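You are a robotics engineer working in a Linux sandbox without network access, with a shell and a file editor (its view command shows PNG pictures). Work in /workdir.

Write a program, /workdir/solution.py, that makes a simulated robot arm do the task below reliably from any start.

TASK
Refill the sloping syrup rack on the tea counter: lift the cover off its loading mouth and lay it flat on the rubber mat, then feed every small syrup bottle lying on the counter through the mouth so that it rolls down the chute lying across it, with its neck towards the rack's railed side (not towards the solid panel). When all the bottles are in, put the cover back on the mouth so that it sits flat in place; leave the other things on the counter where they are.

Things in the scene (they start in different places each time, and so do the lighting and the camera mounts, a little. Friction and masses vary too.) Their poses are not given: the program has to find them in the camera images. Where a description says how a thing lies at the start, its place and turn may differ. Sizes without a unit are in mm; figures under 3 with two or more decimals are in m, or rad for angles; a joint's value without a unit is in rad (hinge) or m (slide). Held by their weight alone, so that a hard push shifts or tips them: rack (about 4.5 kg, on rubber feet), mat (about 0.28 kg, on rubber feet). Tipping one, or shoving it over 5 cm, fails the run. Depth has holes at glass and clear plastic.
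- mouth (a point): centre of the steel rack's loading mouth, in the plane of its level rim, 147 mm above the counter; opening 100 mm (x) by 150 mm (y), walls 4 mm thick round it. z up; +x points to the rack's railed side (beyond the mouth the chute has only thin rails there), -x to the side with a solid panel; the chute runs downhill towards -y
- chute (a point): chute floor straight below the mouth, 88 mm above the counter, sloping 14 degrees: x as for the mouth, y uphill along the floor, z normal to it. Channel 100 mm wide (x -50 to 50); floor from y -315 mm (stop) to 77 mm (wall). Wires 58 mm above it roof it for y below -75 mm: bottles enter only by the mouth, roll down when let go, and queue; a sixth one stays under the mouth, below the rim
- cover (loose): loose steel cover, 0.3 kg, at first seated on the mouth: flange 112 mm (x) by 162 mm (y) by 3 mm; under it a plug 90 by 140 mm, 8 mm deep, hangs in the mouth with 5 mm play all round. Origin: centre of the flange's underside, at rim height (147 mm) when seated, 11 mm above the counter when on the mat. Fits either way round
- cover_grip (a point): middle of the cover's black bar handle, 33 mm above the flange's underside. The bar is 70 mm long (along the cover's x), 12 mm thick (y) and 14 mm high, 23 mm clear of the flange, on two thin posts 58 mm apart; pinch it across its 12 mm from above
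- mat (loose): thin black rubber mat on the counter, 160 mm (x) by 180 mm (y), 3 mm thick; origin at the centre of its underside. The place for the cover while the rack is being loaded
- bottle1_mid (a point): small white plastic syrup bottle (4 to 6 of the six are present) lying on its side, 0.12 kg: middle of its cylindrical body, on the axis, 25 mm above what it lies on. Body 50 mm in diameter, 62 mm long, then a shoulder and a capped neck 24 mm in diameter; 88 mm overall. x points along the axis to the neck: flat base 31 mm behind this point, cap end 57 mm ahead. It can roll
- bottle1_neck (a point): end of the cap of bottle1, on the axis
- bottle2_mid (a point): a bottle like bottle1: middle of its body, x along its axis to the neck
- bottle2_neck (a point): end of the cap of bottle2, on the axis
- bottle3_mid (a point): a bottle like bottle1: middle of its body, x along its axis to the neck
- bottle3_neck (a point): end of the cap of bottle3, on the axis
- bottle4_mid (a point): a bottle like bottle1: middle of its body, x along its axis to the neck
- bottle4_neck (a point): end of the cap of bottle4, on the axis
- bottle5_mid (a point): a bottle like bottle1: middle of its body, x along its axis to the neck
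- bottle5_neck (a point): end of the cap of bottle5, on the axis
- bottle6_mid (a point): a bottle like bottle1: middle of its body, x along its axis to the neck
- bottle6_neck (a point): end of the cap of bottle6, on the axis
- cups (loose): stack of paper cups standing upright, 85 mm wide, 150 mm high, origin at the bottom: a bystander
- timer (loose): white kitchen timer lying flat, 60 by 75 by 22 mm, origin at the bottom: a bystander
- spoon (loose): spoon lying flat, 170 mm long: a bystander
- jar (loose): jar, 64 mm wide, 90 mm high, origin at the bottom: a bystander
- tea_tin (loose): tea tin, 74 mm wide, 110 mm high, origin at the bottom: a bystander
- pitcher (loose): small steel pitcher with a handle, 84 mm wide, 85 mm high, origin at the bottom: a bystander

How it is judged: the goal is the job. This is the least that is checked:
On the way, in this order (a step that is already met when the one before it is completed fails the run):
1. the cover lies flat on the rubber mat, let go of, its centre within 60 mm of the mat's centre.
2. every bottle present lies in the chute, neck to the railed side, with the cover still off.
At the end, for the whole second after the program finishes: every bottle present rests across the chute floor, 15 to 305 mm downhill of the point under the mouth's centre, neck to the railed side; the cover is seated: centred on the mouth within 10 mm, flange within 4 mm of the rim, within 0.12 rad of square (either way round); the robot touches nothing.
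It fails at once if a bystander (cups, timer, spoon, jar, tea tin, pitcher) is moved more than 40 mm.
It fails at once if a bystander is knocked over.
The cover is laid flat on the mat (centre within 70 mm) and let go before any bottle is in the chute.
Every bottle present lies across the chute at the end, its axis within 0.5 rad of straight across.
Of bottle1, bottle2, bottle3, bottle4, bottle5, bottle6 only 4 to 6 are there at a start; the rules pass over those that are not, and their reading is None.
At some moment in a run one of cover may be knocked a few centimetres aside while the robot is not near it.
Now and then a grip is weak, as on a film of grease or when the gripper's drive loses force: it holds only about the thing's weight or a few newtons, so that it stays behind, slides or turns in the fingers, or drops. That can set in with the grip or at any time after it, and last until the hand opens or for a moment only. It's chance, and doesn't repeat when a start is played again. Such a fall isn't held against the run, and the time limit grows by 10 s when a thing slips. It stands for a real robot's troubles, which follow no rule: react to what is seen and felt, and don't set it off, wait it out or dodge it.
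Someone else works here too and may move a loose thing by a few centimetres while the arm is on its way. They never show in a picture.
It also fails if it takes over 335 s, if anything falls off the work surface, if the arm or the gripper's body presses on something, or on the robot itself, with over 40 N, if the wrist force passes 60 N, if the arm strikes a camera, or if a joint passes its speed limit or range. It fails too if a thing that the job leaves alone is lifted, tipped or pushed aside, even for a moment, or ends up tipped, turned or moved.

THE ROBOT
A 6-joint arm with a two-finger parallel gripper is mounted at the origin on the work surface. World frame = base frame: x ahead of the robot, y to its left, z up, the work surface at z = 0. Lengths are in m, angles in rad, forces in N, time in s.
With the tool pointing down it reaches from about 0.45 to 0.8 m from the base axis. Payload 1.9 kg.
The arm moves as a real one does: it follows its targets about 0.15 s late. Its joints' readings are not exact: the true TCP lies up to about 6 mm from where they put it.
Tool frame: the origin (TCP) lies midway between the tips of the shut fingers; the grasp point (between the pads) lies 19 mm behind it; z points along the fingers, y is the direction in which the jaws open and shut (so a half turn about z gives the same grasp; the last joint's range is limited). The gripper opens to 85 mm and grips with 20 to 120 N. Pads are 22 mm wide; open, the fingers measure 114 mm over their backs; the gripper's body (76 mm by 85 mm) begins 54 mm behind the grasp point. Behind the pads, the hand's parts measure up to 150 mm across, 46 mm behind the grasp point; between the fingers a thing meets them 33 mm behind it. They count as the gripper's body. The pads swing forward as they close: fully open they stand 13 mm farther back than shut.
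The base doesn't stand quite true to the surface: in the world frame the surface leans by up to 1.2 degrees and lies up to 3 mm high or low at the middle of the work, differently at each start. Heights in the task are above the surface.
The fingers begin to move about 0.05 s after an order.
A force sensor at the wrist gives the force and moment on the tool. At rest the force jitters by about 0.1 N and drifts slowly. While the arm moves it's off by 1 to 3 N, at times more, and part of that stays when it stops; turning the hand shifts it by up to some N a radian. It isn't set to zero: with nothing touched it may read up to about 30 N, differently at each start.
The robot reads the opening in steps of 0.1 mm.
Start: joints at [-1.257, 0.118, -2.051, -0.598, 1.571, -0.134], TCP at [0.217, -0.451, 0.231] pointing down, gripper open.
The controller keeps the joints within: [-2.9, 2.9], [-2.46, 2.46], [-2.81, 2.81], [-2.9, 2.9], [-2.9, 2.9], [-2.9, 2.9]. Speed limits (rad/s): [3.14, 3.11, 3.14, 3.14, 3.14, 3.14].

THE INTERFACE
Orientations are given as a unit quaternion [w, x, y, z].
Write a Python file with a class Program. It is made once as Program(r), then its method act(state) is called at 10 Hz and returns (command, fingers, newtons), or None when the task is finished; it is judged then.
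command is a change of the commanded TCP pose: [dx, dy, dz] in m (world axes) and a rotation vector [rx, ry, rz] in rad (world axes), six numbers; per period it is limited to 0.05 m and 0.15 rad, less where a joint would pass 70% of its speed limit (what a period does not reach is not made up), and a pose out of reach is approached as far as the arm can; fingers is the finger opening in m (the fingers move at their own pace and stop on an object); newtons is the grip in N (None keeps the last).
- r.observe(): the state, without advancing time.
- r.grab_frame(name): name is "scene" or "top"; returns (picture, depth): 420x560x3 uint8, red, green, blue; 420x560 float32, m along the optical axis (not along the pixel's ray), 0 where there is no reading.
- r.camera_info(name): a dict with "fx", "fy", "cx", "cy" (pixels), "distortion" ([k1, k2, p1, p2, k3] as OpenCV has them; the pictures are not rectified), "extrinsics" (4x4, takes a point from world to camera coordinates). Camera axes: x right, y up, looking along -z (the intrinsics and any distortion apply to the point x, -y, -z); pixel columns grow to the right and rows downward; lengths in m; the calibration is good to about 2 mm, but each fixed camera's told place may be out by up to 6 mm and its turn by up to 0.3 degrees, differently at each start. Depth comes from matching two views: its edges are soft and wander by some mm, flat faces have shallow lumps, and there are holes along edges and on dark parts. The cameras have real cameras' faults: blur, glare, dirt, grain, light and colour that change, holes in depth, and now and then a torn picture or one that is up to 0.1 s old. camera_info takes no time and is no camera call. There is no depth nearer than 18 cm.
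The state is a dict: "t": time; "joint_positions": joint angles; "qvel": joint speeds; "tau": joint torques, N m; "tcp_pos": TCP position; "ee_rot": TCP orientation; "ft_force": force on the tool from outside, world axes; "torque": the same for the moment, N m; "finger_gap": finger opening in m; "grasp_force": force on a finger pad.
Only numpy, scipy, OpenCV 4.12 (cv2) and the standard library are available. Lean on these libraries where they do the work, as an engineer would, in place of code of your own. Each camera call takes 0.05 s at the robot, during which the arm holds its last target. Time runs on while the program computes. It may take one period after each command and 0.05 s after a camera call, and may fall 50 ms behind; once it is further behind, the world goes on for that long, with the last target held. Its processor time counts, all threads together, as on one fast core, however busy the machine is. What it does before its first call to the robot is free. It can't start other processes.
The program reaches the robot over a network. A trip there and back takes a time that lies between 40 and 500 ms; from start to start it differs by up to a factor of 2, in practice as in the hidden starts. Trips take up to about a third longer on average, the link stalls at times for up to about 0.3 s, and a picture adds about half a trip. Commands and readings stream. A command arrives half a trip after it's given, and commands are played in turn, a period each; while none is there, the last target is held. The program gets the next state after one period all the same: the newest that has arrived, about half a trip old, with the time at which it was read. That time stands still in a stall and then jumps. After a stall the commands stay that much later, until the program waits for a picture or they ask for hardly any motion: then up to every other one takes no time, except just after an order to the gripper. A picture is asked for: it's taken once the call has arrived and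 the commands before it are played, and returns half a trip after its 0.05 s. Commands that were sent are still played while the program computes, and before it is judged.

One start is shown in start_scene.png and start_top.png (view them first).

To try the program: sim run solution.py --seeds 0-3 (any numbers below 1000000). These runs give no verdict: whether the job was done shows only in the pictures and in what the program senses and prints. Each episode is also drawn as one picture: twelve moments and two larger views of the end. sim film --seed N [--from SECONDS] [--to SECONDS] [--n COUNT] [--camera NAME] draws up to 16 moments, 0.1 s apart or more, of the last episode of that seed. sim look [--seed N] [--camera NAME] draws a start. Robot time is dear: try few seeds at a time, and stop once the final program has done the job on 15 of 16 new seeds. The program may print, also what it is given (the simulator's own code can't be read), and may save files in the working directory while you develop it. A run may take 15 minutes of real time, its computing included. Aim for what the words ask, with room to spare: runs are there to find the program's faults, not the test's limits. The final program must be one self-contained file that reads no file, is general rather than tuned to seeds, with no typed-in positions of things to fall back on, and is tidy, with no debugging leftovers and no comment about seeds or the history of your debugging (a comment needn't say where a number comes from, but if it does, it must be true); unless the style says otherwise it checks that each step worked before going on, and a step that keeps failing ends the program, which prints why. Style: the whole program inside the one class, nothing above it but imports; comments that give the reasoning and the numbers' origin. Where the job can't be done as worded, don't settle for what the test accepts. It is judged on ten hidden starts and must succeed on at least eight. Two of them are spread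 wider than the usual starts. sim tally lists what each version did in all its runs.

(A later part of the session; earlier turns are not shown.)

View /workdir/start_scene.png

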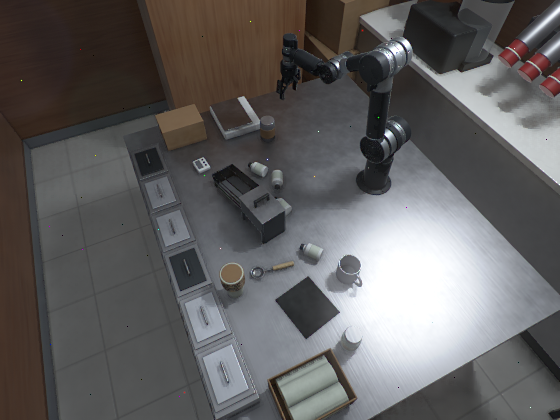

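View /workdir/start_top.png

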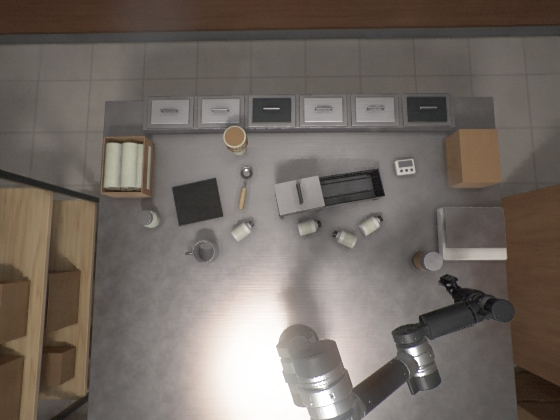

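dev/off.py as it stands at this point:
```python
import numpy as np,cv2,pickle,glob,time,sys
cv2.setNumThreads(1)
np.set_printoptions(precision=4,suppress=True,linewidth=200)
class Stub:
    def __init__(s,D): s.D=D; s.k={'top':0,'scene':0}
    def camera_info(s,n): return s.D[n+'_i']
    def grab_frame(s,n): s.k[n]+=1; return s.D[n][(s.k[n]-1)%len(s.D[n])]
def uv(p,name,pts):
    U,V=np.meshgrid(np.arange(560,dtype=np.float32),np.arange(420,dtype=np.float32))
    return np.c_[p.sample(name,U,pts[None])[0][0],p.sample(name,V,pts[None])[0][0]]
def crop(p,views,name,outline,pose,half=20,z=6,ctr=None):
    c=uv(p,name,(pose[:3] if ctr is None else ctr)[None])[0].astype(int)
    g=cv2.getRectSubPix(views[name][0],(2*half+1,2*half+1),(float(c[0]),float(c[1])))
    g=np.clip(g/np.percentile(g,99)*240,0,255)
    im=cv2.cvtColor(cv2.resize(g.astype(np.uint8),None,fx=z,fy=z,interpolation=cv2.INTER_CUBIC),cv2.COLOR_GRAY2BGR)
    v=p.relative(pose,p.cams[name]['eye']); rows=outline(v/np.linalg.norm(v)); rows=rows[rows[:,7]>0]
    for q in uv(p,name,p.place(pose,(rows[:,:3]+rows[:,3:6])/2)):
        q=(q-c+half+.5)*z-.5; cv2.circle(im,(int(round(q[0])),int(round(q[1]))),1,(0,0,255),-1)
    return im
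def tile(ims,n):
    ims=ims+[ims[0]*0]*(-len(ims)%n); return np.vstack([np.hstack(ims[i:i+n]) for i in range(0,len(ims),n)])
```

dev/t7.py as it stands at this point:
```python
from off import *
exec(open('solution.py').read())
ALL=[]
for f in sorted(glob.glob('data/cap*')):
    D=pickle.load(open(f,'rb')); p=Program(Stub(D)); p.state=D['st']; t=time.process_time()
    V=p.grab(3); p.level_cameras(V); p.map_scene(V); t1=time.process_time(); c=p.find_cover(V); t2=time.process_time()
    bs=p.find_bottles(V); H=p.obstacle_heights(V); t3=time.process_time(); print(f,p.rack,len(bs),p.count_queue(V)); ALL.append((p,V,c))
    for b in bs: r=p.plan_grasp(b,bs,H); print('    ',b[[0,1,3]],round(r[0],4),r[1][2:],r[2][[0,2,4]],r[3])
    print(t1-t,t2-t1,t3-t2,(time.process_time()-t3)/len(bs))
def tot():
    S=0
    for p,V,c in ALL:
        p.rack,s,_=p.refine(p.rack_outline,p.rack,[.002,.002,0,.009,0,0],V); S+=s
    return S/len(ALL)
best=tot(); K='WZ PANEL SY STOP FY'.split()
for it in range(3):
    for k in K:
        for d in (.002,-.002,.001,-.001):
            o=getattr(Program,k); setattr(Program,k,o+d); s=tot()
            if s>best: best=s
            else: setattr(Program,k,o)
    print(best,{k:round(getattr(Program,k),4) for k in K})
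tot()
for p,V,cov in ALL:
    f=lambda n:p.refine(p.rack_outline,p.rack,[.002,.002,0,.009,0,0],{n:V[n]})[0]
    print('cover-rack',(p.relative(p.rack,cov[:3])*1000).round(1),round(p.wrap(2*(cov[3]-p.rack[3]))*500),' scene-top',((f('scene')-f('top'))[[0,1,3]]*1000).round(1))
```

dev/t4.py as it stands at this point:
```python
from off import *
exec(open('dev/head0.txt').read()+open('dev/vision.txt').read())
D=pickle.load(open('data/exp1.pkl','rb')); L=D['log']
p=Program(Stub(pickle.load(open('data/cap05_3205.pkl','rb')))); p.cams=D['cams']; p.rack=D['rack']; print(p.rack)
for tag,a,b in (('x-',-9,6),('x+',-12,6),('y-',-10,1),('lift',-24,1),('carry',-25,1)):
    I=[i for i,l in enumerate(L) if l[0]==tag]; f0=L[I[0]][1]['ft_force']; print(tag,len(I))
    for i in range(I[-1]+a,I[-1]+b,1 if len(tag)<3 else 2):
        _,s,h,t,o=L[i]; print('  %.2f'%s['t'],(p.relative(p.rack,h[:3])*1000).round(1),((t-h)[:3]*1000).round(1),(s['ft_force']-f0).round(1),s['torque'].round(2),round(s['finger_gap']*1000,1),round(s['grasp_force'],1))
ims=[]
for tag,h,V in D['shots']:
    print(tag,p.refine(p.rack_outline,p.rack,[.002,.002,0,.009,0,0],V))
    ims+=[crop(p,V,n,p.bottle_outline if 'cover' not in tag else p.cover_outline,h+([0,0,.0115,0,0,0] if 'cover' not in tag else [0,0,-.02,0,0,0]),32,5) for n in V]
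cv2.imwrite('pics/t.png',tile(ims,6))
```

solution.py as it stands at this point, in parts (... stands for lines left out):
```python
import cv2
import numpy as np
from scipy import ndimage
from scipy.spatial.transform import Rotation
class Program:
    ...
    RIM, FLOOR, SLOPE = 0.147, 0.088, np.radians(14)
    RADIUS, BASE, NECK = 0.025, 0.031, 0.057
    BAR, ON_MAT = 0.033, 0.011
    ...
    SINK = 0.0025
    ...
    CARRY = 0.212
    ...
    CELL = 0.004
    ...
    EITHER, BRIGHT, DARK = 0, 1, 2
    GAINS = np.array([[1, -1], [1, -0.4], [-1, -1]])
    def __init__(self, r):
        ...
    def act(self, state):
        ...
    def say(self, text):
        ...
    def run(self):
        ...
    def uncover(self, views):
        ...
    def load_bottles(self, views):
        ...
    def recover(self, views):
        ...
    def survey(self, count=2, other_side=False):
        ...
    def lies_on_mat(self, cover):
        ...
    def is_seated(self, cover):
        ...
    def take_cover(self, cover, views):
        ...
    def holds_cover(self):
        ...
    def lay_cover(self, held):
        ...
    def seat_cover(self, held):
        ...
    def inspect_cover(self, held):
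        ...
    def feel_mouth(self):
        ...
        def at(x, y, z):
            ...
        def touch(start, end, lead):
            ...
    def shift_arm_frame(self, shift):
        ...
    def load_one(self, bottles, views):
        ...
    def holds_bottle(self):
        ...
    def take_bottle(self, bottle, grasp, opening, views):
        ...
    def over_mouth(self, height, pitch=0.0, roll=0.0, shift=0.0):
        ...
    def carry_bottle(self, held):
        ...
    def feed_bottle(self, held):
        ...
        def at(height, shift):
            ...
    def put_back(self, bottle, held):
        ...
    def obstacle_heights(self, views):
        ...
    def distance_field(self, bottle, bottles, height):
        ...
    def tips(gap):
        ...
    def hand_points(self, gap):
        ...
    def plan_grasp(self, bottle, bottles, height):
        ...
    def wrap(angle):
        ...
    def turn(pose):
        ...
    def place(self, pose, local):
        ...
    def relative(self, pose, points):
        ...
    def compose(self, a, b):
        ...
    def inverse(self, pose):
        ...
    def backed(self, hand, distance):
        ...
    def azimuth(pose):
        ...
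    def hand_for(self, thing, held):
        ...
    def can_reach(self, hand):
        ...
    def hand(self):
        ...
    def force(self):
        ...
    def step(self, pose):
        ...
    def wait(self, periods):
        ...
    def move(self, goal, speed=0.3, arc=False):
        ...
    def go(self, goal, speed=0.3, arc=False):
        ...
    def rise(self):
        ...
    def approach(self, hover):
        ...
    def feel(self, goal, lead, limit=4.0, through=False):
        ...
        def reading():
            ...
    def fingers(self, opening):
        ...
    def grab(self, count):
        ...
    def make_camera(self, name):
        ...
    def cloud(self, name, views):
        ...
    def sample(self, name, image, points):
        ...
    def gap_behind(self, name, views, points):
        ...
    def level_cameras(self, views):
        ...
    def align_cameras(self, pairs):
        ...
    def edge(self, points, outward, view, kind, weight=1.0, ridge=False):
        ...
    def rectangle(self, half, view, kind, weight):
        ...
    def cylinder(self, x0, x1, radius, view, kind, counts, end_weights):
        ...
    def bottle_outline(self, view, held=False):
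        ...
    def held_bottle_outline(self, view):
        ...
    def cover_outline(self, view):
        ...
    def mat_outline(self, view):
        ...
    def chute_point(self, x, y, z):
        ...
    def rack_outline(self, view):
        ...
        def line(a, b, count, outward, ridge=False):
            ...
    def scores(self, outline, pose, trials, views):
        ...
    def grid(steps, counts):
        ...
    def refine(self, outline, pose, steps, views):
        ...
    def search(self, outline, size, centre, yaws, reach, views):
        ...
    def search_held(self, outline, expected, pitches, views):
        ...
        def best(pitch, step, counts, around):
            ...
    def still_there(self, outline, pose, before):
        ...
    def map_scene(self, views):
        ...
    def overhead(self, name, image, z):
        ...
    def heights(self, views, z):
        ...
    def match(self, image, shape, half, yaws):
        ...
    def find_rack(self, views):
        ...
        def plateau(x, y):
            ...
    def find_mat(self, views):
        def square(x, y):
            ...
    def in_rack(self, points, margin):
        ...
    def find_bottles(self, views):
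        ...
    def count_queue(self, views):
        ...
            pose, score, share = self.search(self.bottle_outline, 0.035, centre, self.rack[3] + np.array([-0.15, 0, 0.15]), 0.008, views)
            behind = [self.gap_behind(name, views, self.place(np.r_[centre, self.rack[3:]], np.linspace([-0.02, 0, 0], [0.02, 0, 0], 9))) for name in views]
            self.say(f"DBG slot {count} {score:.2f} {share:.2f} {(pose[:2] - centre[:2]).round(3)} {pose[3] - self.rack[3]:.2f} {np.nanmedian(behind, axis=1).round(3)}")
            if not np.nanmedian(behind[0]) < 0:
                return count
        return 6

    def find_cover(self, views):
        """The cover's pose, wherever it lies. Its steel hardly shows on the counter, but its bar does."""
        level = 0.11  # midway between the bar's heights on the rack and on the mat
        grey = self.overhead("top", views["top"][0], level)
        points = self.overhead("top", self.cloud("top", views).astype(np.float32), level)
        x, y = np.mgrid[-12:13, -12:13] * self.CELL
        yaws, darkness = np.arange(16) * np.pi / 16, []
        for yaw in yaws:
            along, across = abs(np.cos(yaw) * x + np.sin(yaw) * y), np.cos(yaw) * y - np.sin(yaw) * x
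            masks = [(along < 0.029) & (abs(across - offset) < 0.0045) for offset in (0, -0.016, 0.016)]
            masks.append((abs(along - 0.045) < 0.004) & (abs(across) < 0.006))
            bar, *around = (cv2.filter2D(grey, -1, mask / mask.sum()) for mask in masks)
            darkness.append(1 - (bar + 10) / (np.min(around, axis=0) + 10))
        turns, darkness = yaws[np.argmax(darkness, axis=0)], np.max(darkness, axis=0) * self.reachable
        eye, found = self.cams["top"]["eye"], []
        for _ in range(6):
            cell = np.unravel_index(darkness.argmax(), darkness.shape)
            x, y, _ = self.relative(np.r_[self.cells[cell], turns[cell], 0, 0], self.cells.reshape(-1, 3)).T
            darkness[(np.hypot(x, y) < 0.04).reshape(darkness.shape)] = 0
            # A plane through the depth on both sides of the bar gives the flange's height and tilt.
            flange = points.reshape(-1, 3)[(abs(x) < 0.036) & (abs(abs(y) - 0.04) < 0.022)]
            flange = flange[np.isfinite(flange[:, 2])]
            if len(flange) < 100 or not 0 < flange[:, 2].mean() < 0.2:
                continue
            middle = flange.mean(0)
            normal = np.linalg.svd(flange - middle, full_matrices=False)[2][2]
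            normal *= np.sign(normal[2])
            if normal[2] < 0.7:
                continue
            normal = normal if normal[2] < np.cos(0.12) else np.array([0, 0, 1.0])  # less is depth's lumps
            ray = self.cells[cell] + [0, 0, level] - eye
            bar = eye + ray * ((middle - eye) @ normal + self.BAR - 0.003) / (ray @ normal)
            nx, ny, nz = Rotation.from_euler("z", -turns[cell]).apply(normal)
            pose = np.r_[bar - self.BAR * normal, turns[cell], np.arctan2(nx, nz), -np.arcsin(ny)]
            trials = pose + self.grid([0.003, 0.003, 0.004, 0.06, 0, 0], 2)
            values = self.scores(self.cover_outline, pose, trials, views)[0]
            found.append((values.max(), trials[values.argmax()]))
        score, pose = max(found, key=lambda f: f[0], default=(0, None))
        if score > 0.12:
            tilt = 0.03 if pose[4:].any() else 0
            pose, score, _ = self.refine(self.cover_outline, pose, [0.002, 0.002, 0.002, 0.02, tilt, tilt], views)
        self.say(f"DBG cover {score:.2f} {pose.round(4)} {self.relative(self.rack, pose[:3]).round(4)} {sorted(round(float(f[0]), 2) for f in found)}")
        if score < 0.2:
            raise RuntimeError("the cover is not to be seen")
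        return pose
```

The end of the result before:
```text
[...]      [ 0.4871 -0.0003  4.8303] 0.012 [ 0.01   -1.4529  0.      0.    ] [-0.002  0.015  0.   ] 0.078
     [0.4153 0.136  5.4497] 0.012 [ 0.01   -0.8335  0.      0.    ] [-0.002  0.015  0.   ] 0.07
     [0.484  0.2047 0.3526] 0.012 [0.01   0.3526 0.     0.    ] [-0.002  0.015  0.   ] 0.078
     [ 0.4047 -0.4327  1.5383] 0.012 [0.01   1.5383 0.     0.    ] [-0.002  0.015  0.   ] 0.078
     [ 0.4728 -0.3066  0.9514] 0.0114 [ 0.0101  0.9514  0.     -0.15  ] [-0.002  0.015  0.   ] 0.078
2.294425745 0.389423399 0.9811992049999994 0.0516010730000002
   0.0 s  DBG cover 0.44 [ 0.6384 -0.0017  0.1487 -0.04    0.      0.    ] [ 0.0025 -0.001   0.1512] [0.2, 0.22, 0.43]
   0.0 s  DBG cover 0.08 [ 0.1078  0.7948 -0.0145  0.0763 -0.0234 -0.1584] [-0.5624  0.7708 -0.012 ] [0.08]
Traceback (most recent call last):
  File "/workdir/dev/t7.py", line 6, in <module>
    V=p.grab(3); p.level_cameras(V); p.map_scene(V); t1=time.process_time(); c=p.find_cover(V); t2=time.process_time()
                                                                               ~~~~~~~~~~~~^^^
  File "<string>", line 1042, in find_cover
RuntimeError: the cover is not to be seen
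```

```bash
cd /workdir; wc -l solution.py; grep -c "def " solution.py; cat > dev/t8.py <<'E'
from off import *
exec(open('solution.py').read().replace("            x, y, _ = self.relative(np.r_[self.cells[cell], turns","            print(self.cells[cell],darkness[cell],turns[cell]); self.dk=getattr(self,'dk',darkness.copy()); self.g=grey\n            x, y, _ = self.relative(np.r_[self.cells[cell], turns"))
D=pickle.load(open(sorted(glob.glob('data/cap*'))[0],'rb')); p=Program(Stub(D)); p.state=D['st']
V=p.grab(3); p.level_cameras(V); p.rack=p.find_rack(V)[0]; p.find_cover(V)
cv2.imwrite('pics/t.png',cv2.resize(np.vstack([p.g,np.clip(p.dk*400,0,255)]).astype(np.uint8),None,fx=2,fy=2))
E
python3 dev/t8.py
```

View /workdir/pics/t.png

```text
1043 solution.py
89
[0.394 0.746 0.   ] 0.49463922 0.39269908169872414
[0.442 0.746 0.   ] 0.4878121 0.39269908169872414
[0.346 0.746 0.   ] 0.46371228 0.39269908169872414
[ 0.498 -0.302  0.   ] 0.43795162 0.19634954084936207
[0.302 0.746 0.   ] 0.4302076 0.39269908169872414
[0.482 0.546 0.   ] 0.39769697 2.1598449493429825
   0.0 s  DBG cover 0.25 [ 0.501  -0.3016  0.0263 -0.0187  0.0836  0.372 ] [-0.0177 -0.2928  0.0288] [0.22]
```

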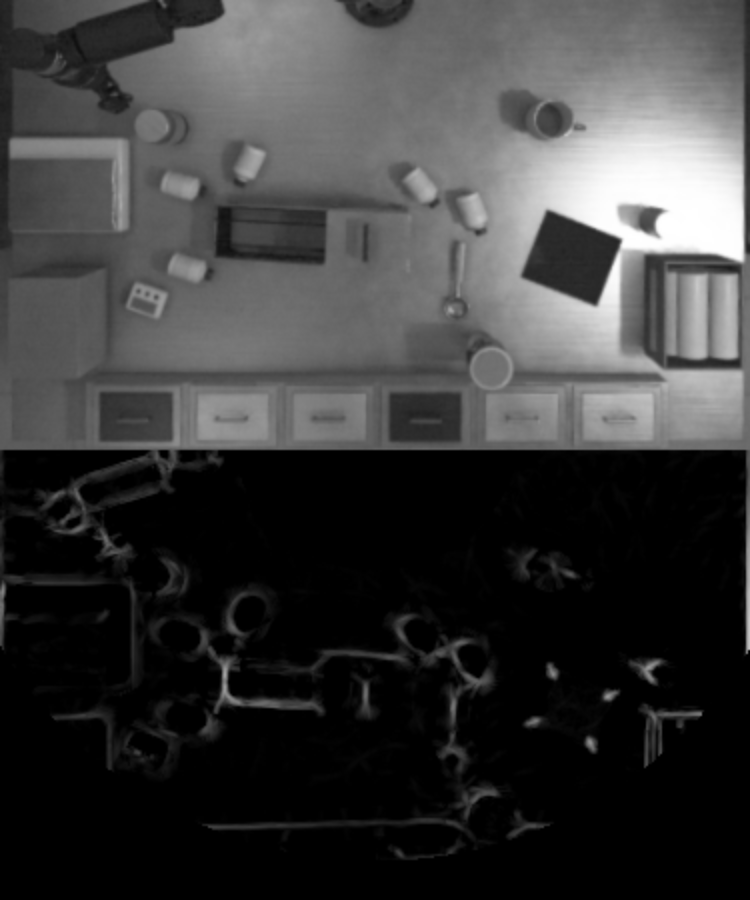

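```bash
cd /workdir; python3 - <<'E'
s=open('solution.py').read()
a=s.index('    def find_cover(')
s=s[:a]+'''    def find_cover(self, views):
        """The cover's pose, wherever it lies. Its steel hardly shows on the counter, but its bar
        does: a short dark ridge with flat ground on both sides."""
        level = 0.11  # midway between the bar's heights on the rack and on the mat
        grey, height = self.overhead("top", views["top"][0], level), self.heights(views, level)
        points = self.overhead("top", self.cloud("top", views).astype(np.float32), level).reshape(-1, 3)
        x, y = np.mgrid[-12:13, -12:13] * self.CELL
        yaws, likeness = np.arange(16) * np.pi / 16, []
        for yaw in yaws:
            along, across = abs(np.cos(yaw) * x + np.sin(yaw) * y), np.cos(yaw) * y - np.sin(yaw) * x
            masks = [(along < 0.029) & (abs(across - offset) < 0.0045) for offset in (0, -0.018, 0.018)]
            masks.append((abs(along - 0.046) < 0.004) & (abs(across) < 0.006))
            bar, *around = (cv2.filter2D(grey, -1, mask / mask.sum()) + 10 for mask in masks)
            dark = np.clip(1 - bar / np.min(around, axis=0), 0, 0.25)
            bar, *around = (cv2.filter2D(height, -1, mask / mask.sum()) for mask in masks)
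            likeness.append(dark * np.clip(bar - np.max(around, axis=0) + 0.002, 0, 0.03))
        turns, likeness = yaws[np.argmax(likeness, axis=0)], np.max(likeness, axis=0) * self.reachable
        found = []
        for _ in range(10):
            cell = np.unravel_index(likeness.argmax(), likeness.shape)
            x, y, _ = self.relative(np.r_[self.cells[cell], turns[cell], 0, 0], self.cells.reshape(-1, 3)).T
            likeness[(np.hypot(x, y) < 0.035).reshape(likeness.shape)] = 0
            flange = points[(abs(x) < 0.036) & (abs(abs(y) - 0.042) < 0.022) & np.isfinite(points[:, 2])]
            pose = self.cover_under(self.cells[cell] + [0, 0, level], turns[cell], flange)
            if pose is not None:
                trials = pose + self.grid([0.003, 0.003, 0.004, 0.06, 0, 0], 2)
                values = self.scores(self.cover_outline, pose, trials, views)[0]
                found.append((values.max(), trials[values.argmax()]))
        score, pose = max(found, key=lambda f: f[0], default=(0, None))
        if score > 0.12:
            tilt = 0.03 if pose[4:].any() else 0
            pose, score, _ = self.refine(self.cover_outline, pose, [0.002, 0.002, 0.002, 0.02, tilt, tilt], views)
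            self.say(f"DBG cover {score:.2f} {pose.round(4)} {self.relative(self.rack, pose[:3]).round(4)} {[round(float(f[0]), 2) for f in found]}")
        if score < 0.2:
            raise RuntimeError("the cover is not to be seen")
        return pose

    def cover_under(self, point, yaw, flange):
        """Pose of a cover whose bar the top camera sees through `point`, given depth points of its
        flange; None if they don't make a plane that could be one."""
        if len(flange) < 100:
            return None
        middle, eye = flange.mean(0), self.cams["top"]["eye"]
        normal = np.linalg.svd(flange - middle, full_matrices=False)[2][2]
        normal *= np.sign(normal[2])
        if normal[2] < 0.7 or not 0 < middle[2] < 0.2 or np.median(abs((flange - middle) @ normal)) > 0.004:
            return None
        if normal[2] > np.cos(0.12):  # no more than the lumps in depth
            normal = np.array([0, 0, 1.0])
        bar = eye + (point - eye) * ((middle - eye) @ normal + self.BAR - 0.003) / ((point - eye) @ normal)
        x, y, z = Rotation.from_euler("z", -yaw).apply(normal)
        return np.r_[bar - self.BAR * normal, yaw, np.arctan2(x, z), -np.arcsin(y)]
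'''
open('solution.py','w').write(s)
E
grep -o "def [a-z_]*" solution.py | sort | uniq -d; OMP_NUM_THREADS=1 python3 dev/t7.py | grep -v "^     \["
```

```text
def at
   0.0 s  DBG cover 0.38 [ 0.5213 -0.012   0.1453 -0.0324  0.      0.    ] [ 0.003  -0.0081  0.1478] [0.37, 0.19]
   0.0 s  DBG cover 0.39 [ 0.5211 -0.0123  0.1446 -0.0224  0.      0.    ] [ 0.0028 -0.0079  0.1471] [0.38, 0.19]
   0.0 s  DBG slot 0 0.23 1.00 [-0.001  0.015] -0.47 [0.024 0.023]
data/cap00_91343.pkl [ 0.5184 -0.0044 -0.0025 -0.0096  0.      0.    ] 5 0
2.467065998 0.503445637 0.8964310300000005 0.066412871
   0.0 s  DBG cover 0.44 [ 0.6885  0.0974  0.1464  0.1363 -0.009   0.0173] [-0.0008 -0.0053  0.1489] [0.39]
   0.0 s  DBG cover 0.44 [0.6882 0.0958 0.1434 0.1339 0.     0.    ] [-0.0018 -0.007   0.1459] [0.43]
   0.0 s  DBG slot 0 0.29 1.00 [0.004 0.014] -0.20 [0.027 0.032]
data/cap01_92448.pkl [ 0.6889  0.103  -0.0025  0.1539  0.      0.    ] 6 0
2.625684809 0.5134466349999993 1.0312995030000005 0.05106142600000011
   0.0 s  DBG cover 0.44 [ 0.6383 -0.0017  0.1485  3.1002  0.      0.    ] [ 0.0025 -0.001   0.151 ] [0.43]
   0.0 s  DBG cover 0.45 [ 0.6378 -0.0036  0.1436  3.1     0.      0.    ] [ 0.0013 -0.0036  0.1461] [0.43]
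   0.0 s  DBG slot 0 0.25 1.00 [0.005 0.019] -0.35 [0.026 0.026]
data/cap02_92535.pkl [ 0.6366  0.0001 -0.0025 -0.0471  0.      0.    ] 4 0
2.294046475 0.5178537280000004 0.9984027579999992 0.08595247375000037
   0.0 s  DBG cover 0.42 [0.5281 0.1293 0.1483 0.2611 0.     0.    ] [ 0.0015 -0.0066  0.1508] [0.4, 0.18]
   0.0 s  DBG cover 0.43 [0.5279 0.1276 0.1428 0.2787 0.     0.    ] [ 0.0007 -0.006   0.1453] [0.42, 0.19]
   0.0 s  DBG slot 0 0.22 1.00 [0.009 0.019] -0.34 [0.027 0.038]
data/cap03_92568.pkl [ 0.5255  0.1332 -0.0025  0.2873  0.      0.    ] 4 0
2.094342131000001 0.4939099999999996 0.7727425750000005 0.05885687774999937
   0.0 s  DBG cover 0.45 [ 0.6203  0.0065  0.1447 -0.0324  0.      0.    ] [ 0.0016 -0.0046  0.1472] [0.44, 0.23]
   0.0 s  DBG cover 0.45 [ 0.6202  0.0067  0.1446 -0.035   0.      0.    ] [ 0.0017 -0.0041  0.1471] [0.44, 0.23]
   0.0 s  DBG slot 0 0.24 1.00 [0.012 0.017] -0.04 [0.028 0.034]
data/cap04_2944.pkl [ 0.6185  0.0109 -0.0025 -0.0131  0.      0.    ] 4 0
2.0453371239999996 0.5049619590000027 0.6349021579999992 0.05986923624999996
   0.0 s  DBG cover 0.43 [0.6033 0.02   0.1413 0.0363 0.     0.    ] [ 0.     -0.0032  0.1438] [0.21, 0.19, 0.41]
   0.0 s  DBG cover 0.43 [0.6034 0.0195 0.142  0.0389 0.     0.    ] [ 0.0001 -0.0031  0.1445] [0.42, 0.21, 0.19]
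   0.0 s  DBG slot 0 0.22 1.00 [ 0.004 -0.019] -0.04 [0.026 0.036]
data/cap05_3205.pkl [ 0.6032  0.0226 -0.0025  0.0316  0.      0.    ] 6 0
2.555760656999997 0.4854917320000034 1.1060254119999975 0.05569805616666675
   0.0 s  DBG cover 0.47 [0.6899 0.0694 0.1452 0.0737 0.     0.    ] [ 0.0008 -0.0024  0.1477] [0.47, 0.24, 0.15]
   0.0 s  DBG cover 0.47 [0.6899 0.0691 0.1438 0.0763 0.     0.    ] [ 0.0005 -0.0027  0.1463] [0.47, 0.24, 0.2]
   0.0 s  DBG slot 0 0.26 1.00 [0.007 0.019] -0.45 [0.03  0.032]
data/cap06_3690.pkl [ 0.6892  0.0717 -0.0025  0.0796  0.      0.    ] 6 0
2.7395874460000016 0.5364065129999993 1.1505838550000007 0.048184546999999966
   0.0 s  DBG cover 0.47 [0.6981 0.114  0.1484 0.0289 0.     0.    ] [-0.0014 -0.0053  0.1509] [0.45]
   0.0 s  DBG cover 0.47 [0.698  0.111  0.138  0.0289 0.     0.    ] [-0.0035 -0.0065  0.1405] [0.37]
   0.0 s  DBG slot 0 0.29 1.00 [0.006 0.013] -0.34 [0.021 0.027]
data/cap07_3932.pkl [ 0.7013  0.1176 -0.0025  0.0439  0.      0.    ] 4 0
2.2876612289999976 0.4666895890000049 0.8253532849999985 0.047051028749999446
0.38588940069500927 {'WZ': 0.059, 'PANEL': 0.055, 'SY': 0.319, 'STOP': 0.054, 'FY': 0.314}
0.3865875331740399 {'WZ': 0.059, 'PANEL': 0.055, 'SY': 0.32, 'STOP': 0.054, 'FY': 0.314}
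0.3865875331740399 {'WZ': 0.059, 'PANEL': 0.055, 'SY': 0.32, 'STOP': 0.054, 'FY': 0.314}
cover-rack [  2.4  -7.2 147.1] -11  scene-top [-1.8 -1.3  1.2]
cover-rack [ -1.4  -6.5 145.9] -21  scene-top [-1.5 -1.   6.8]
cover-rack [  1.6  -2.6 146.1] 4  scene-top [0.2 4.  1.2]
cover-rack [  0.2  -6.3 145.3] -6  scene-top [ 0.3  2.8 -6.7]
cover-rack [  1.5  -4.3 147.1] -22  scene-top [-4.5  1.3 18.2]
cover-rack [ -0.6  -2.9 144.5] 12  scene-top [-2.   2.7 10. ]
cover-rack [  0.8  -3.  146.3] -5  scene-top [-2.   0.7 13.5]
cover-rack [ -4.1  -7.  140.5] -12  scene-top [0.2 8.3 5.7]
```

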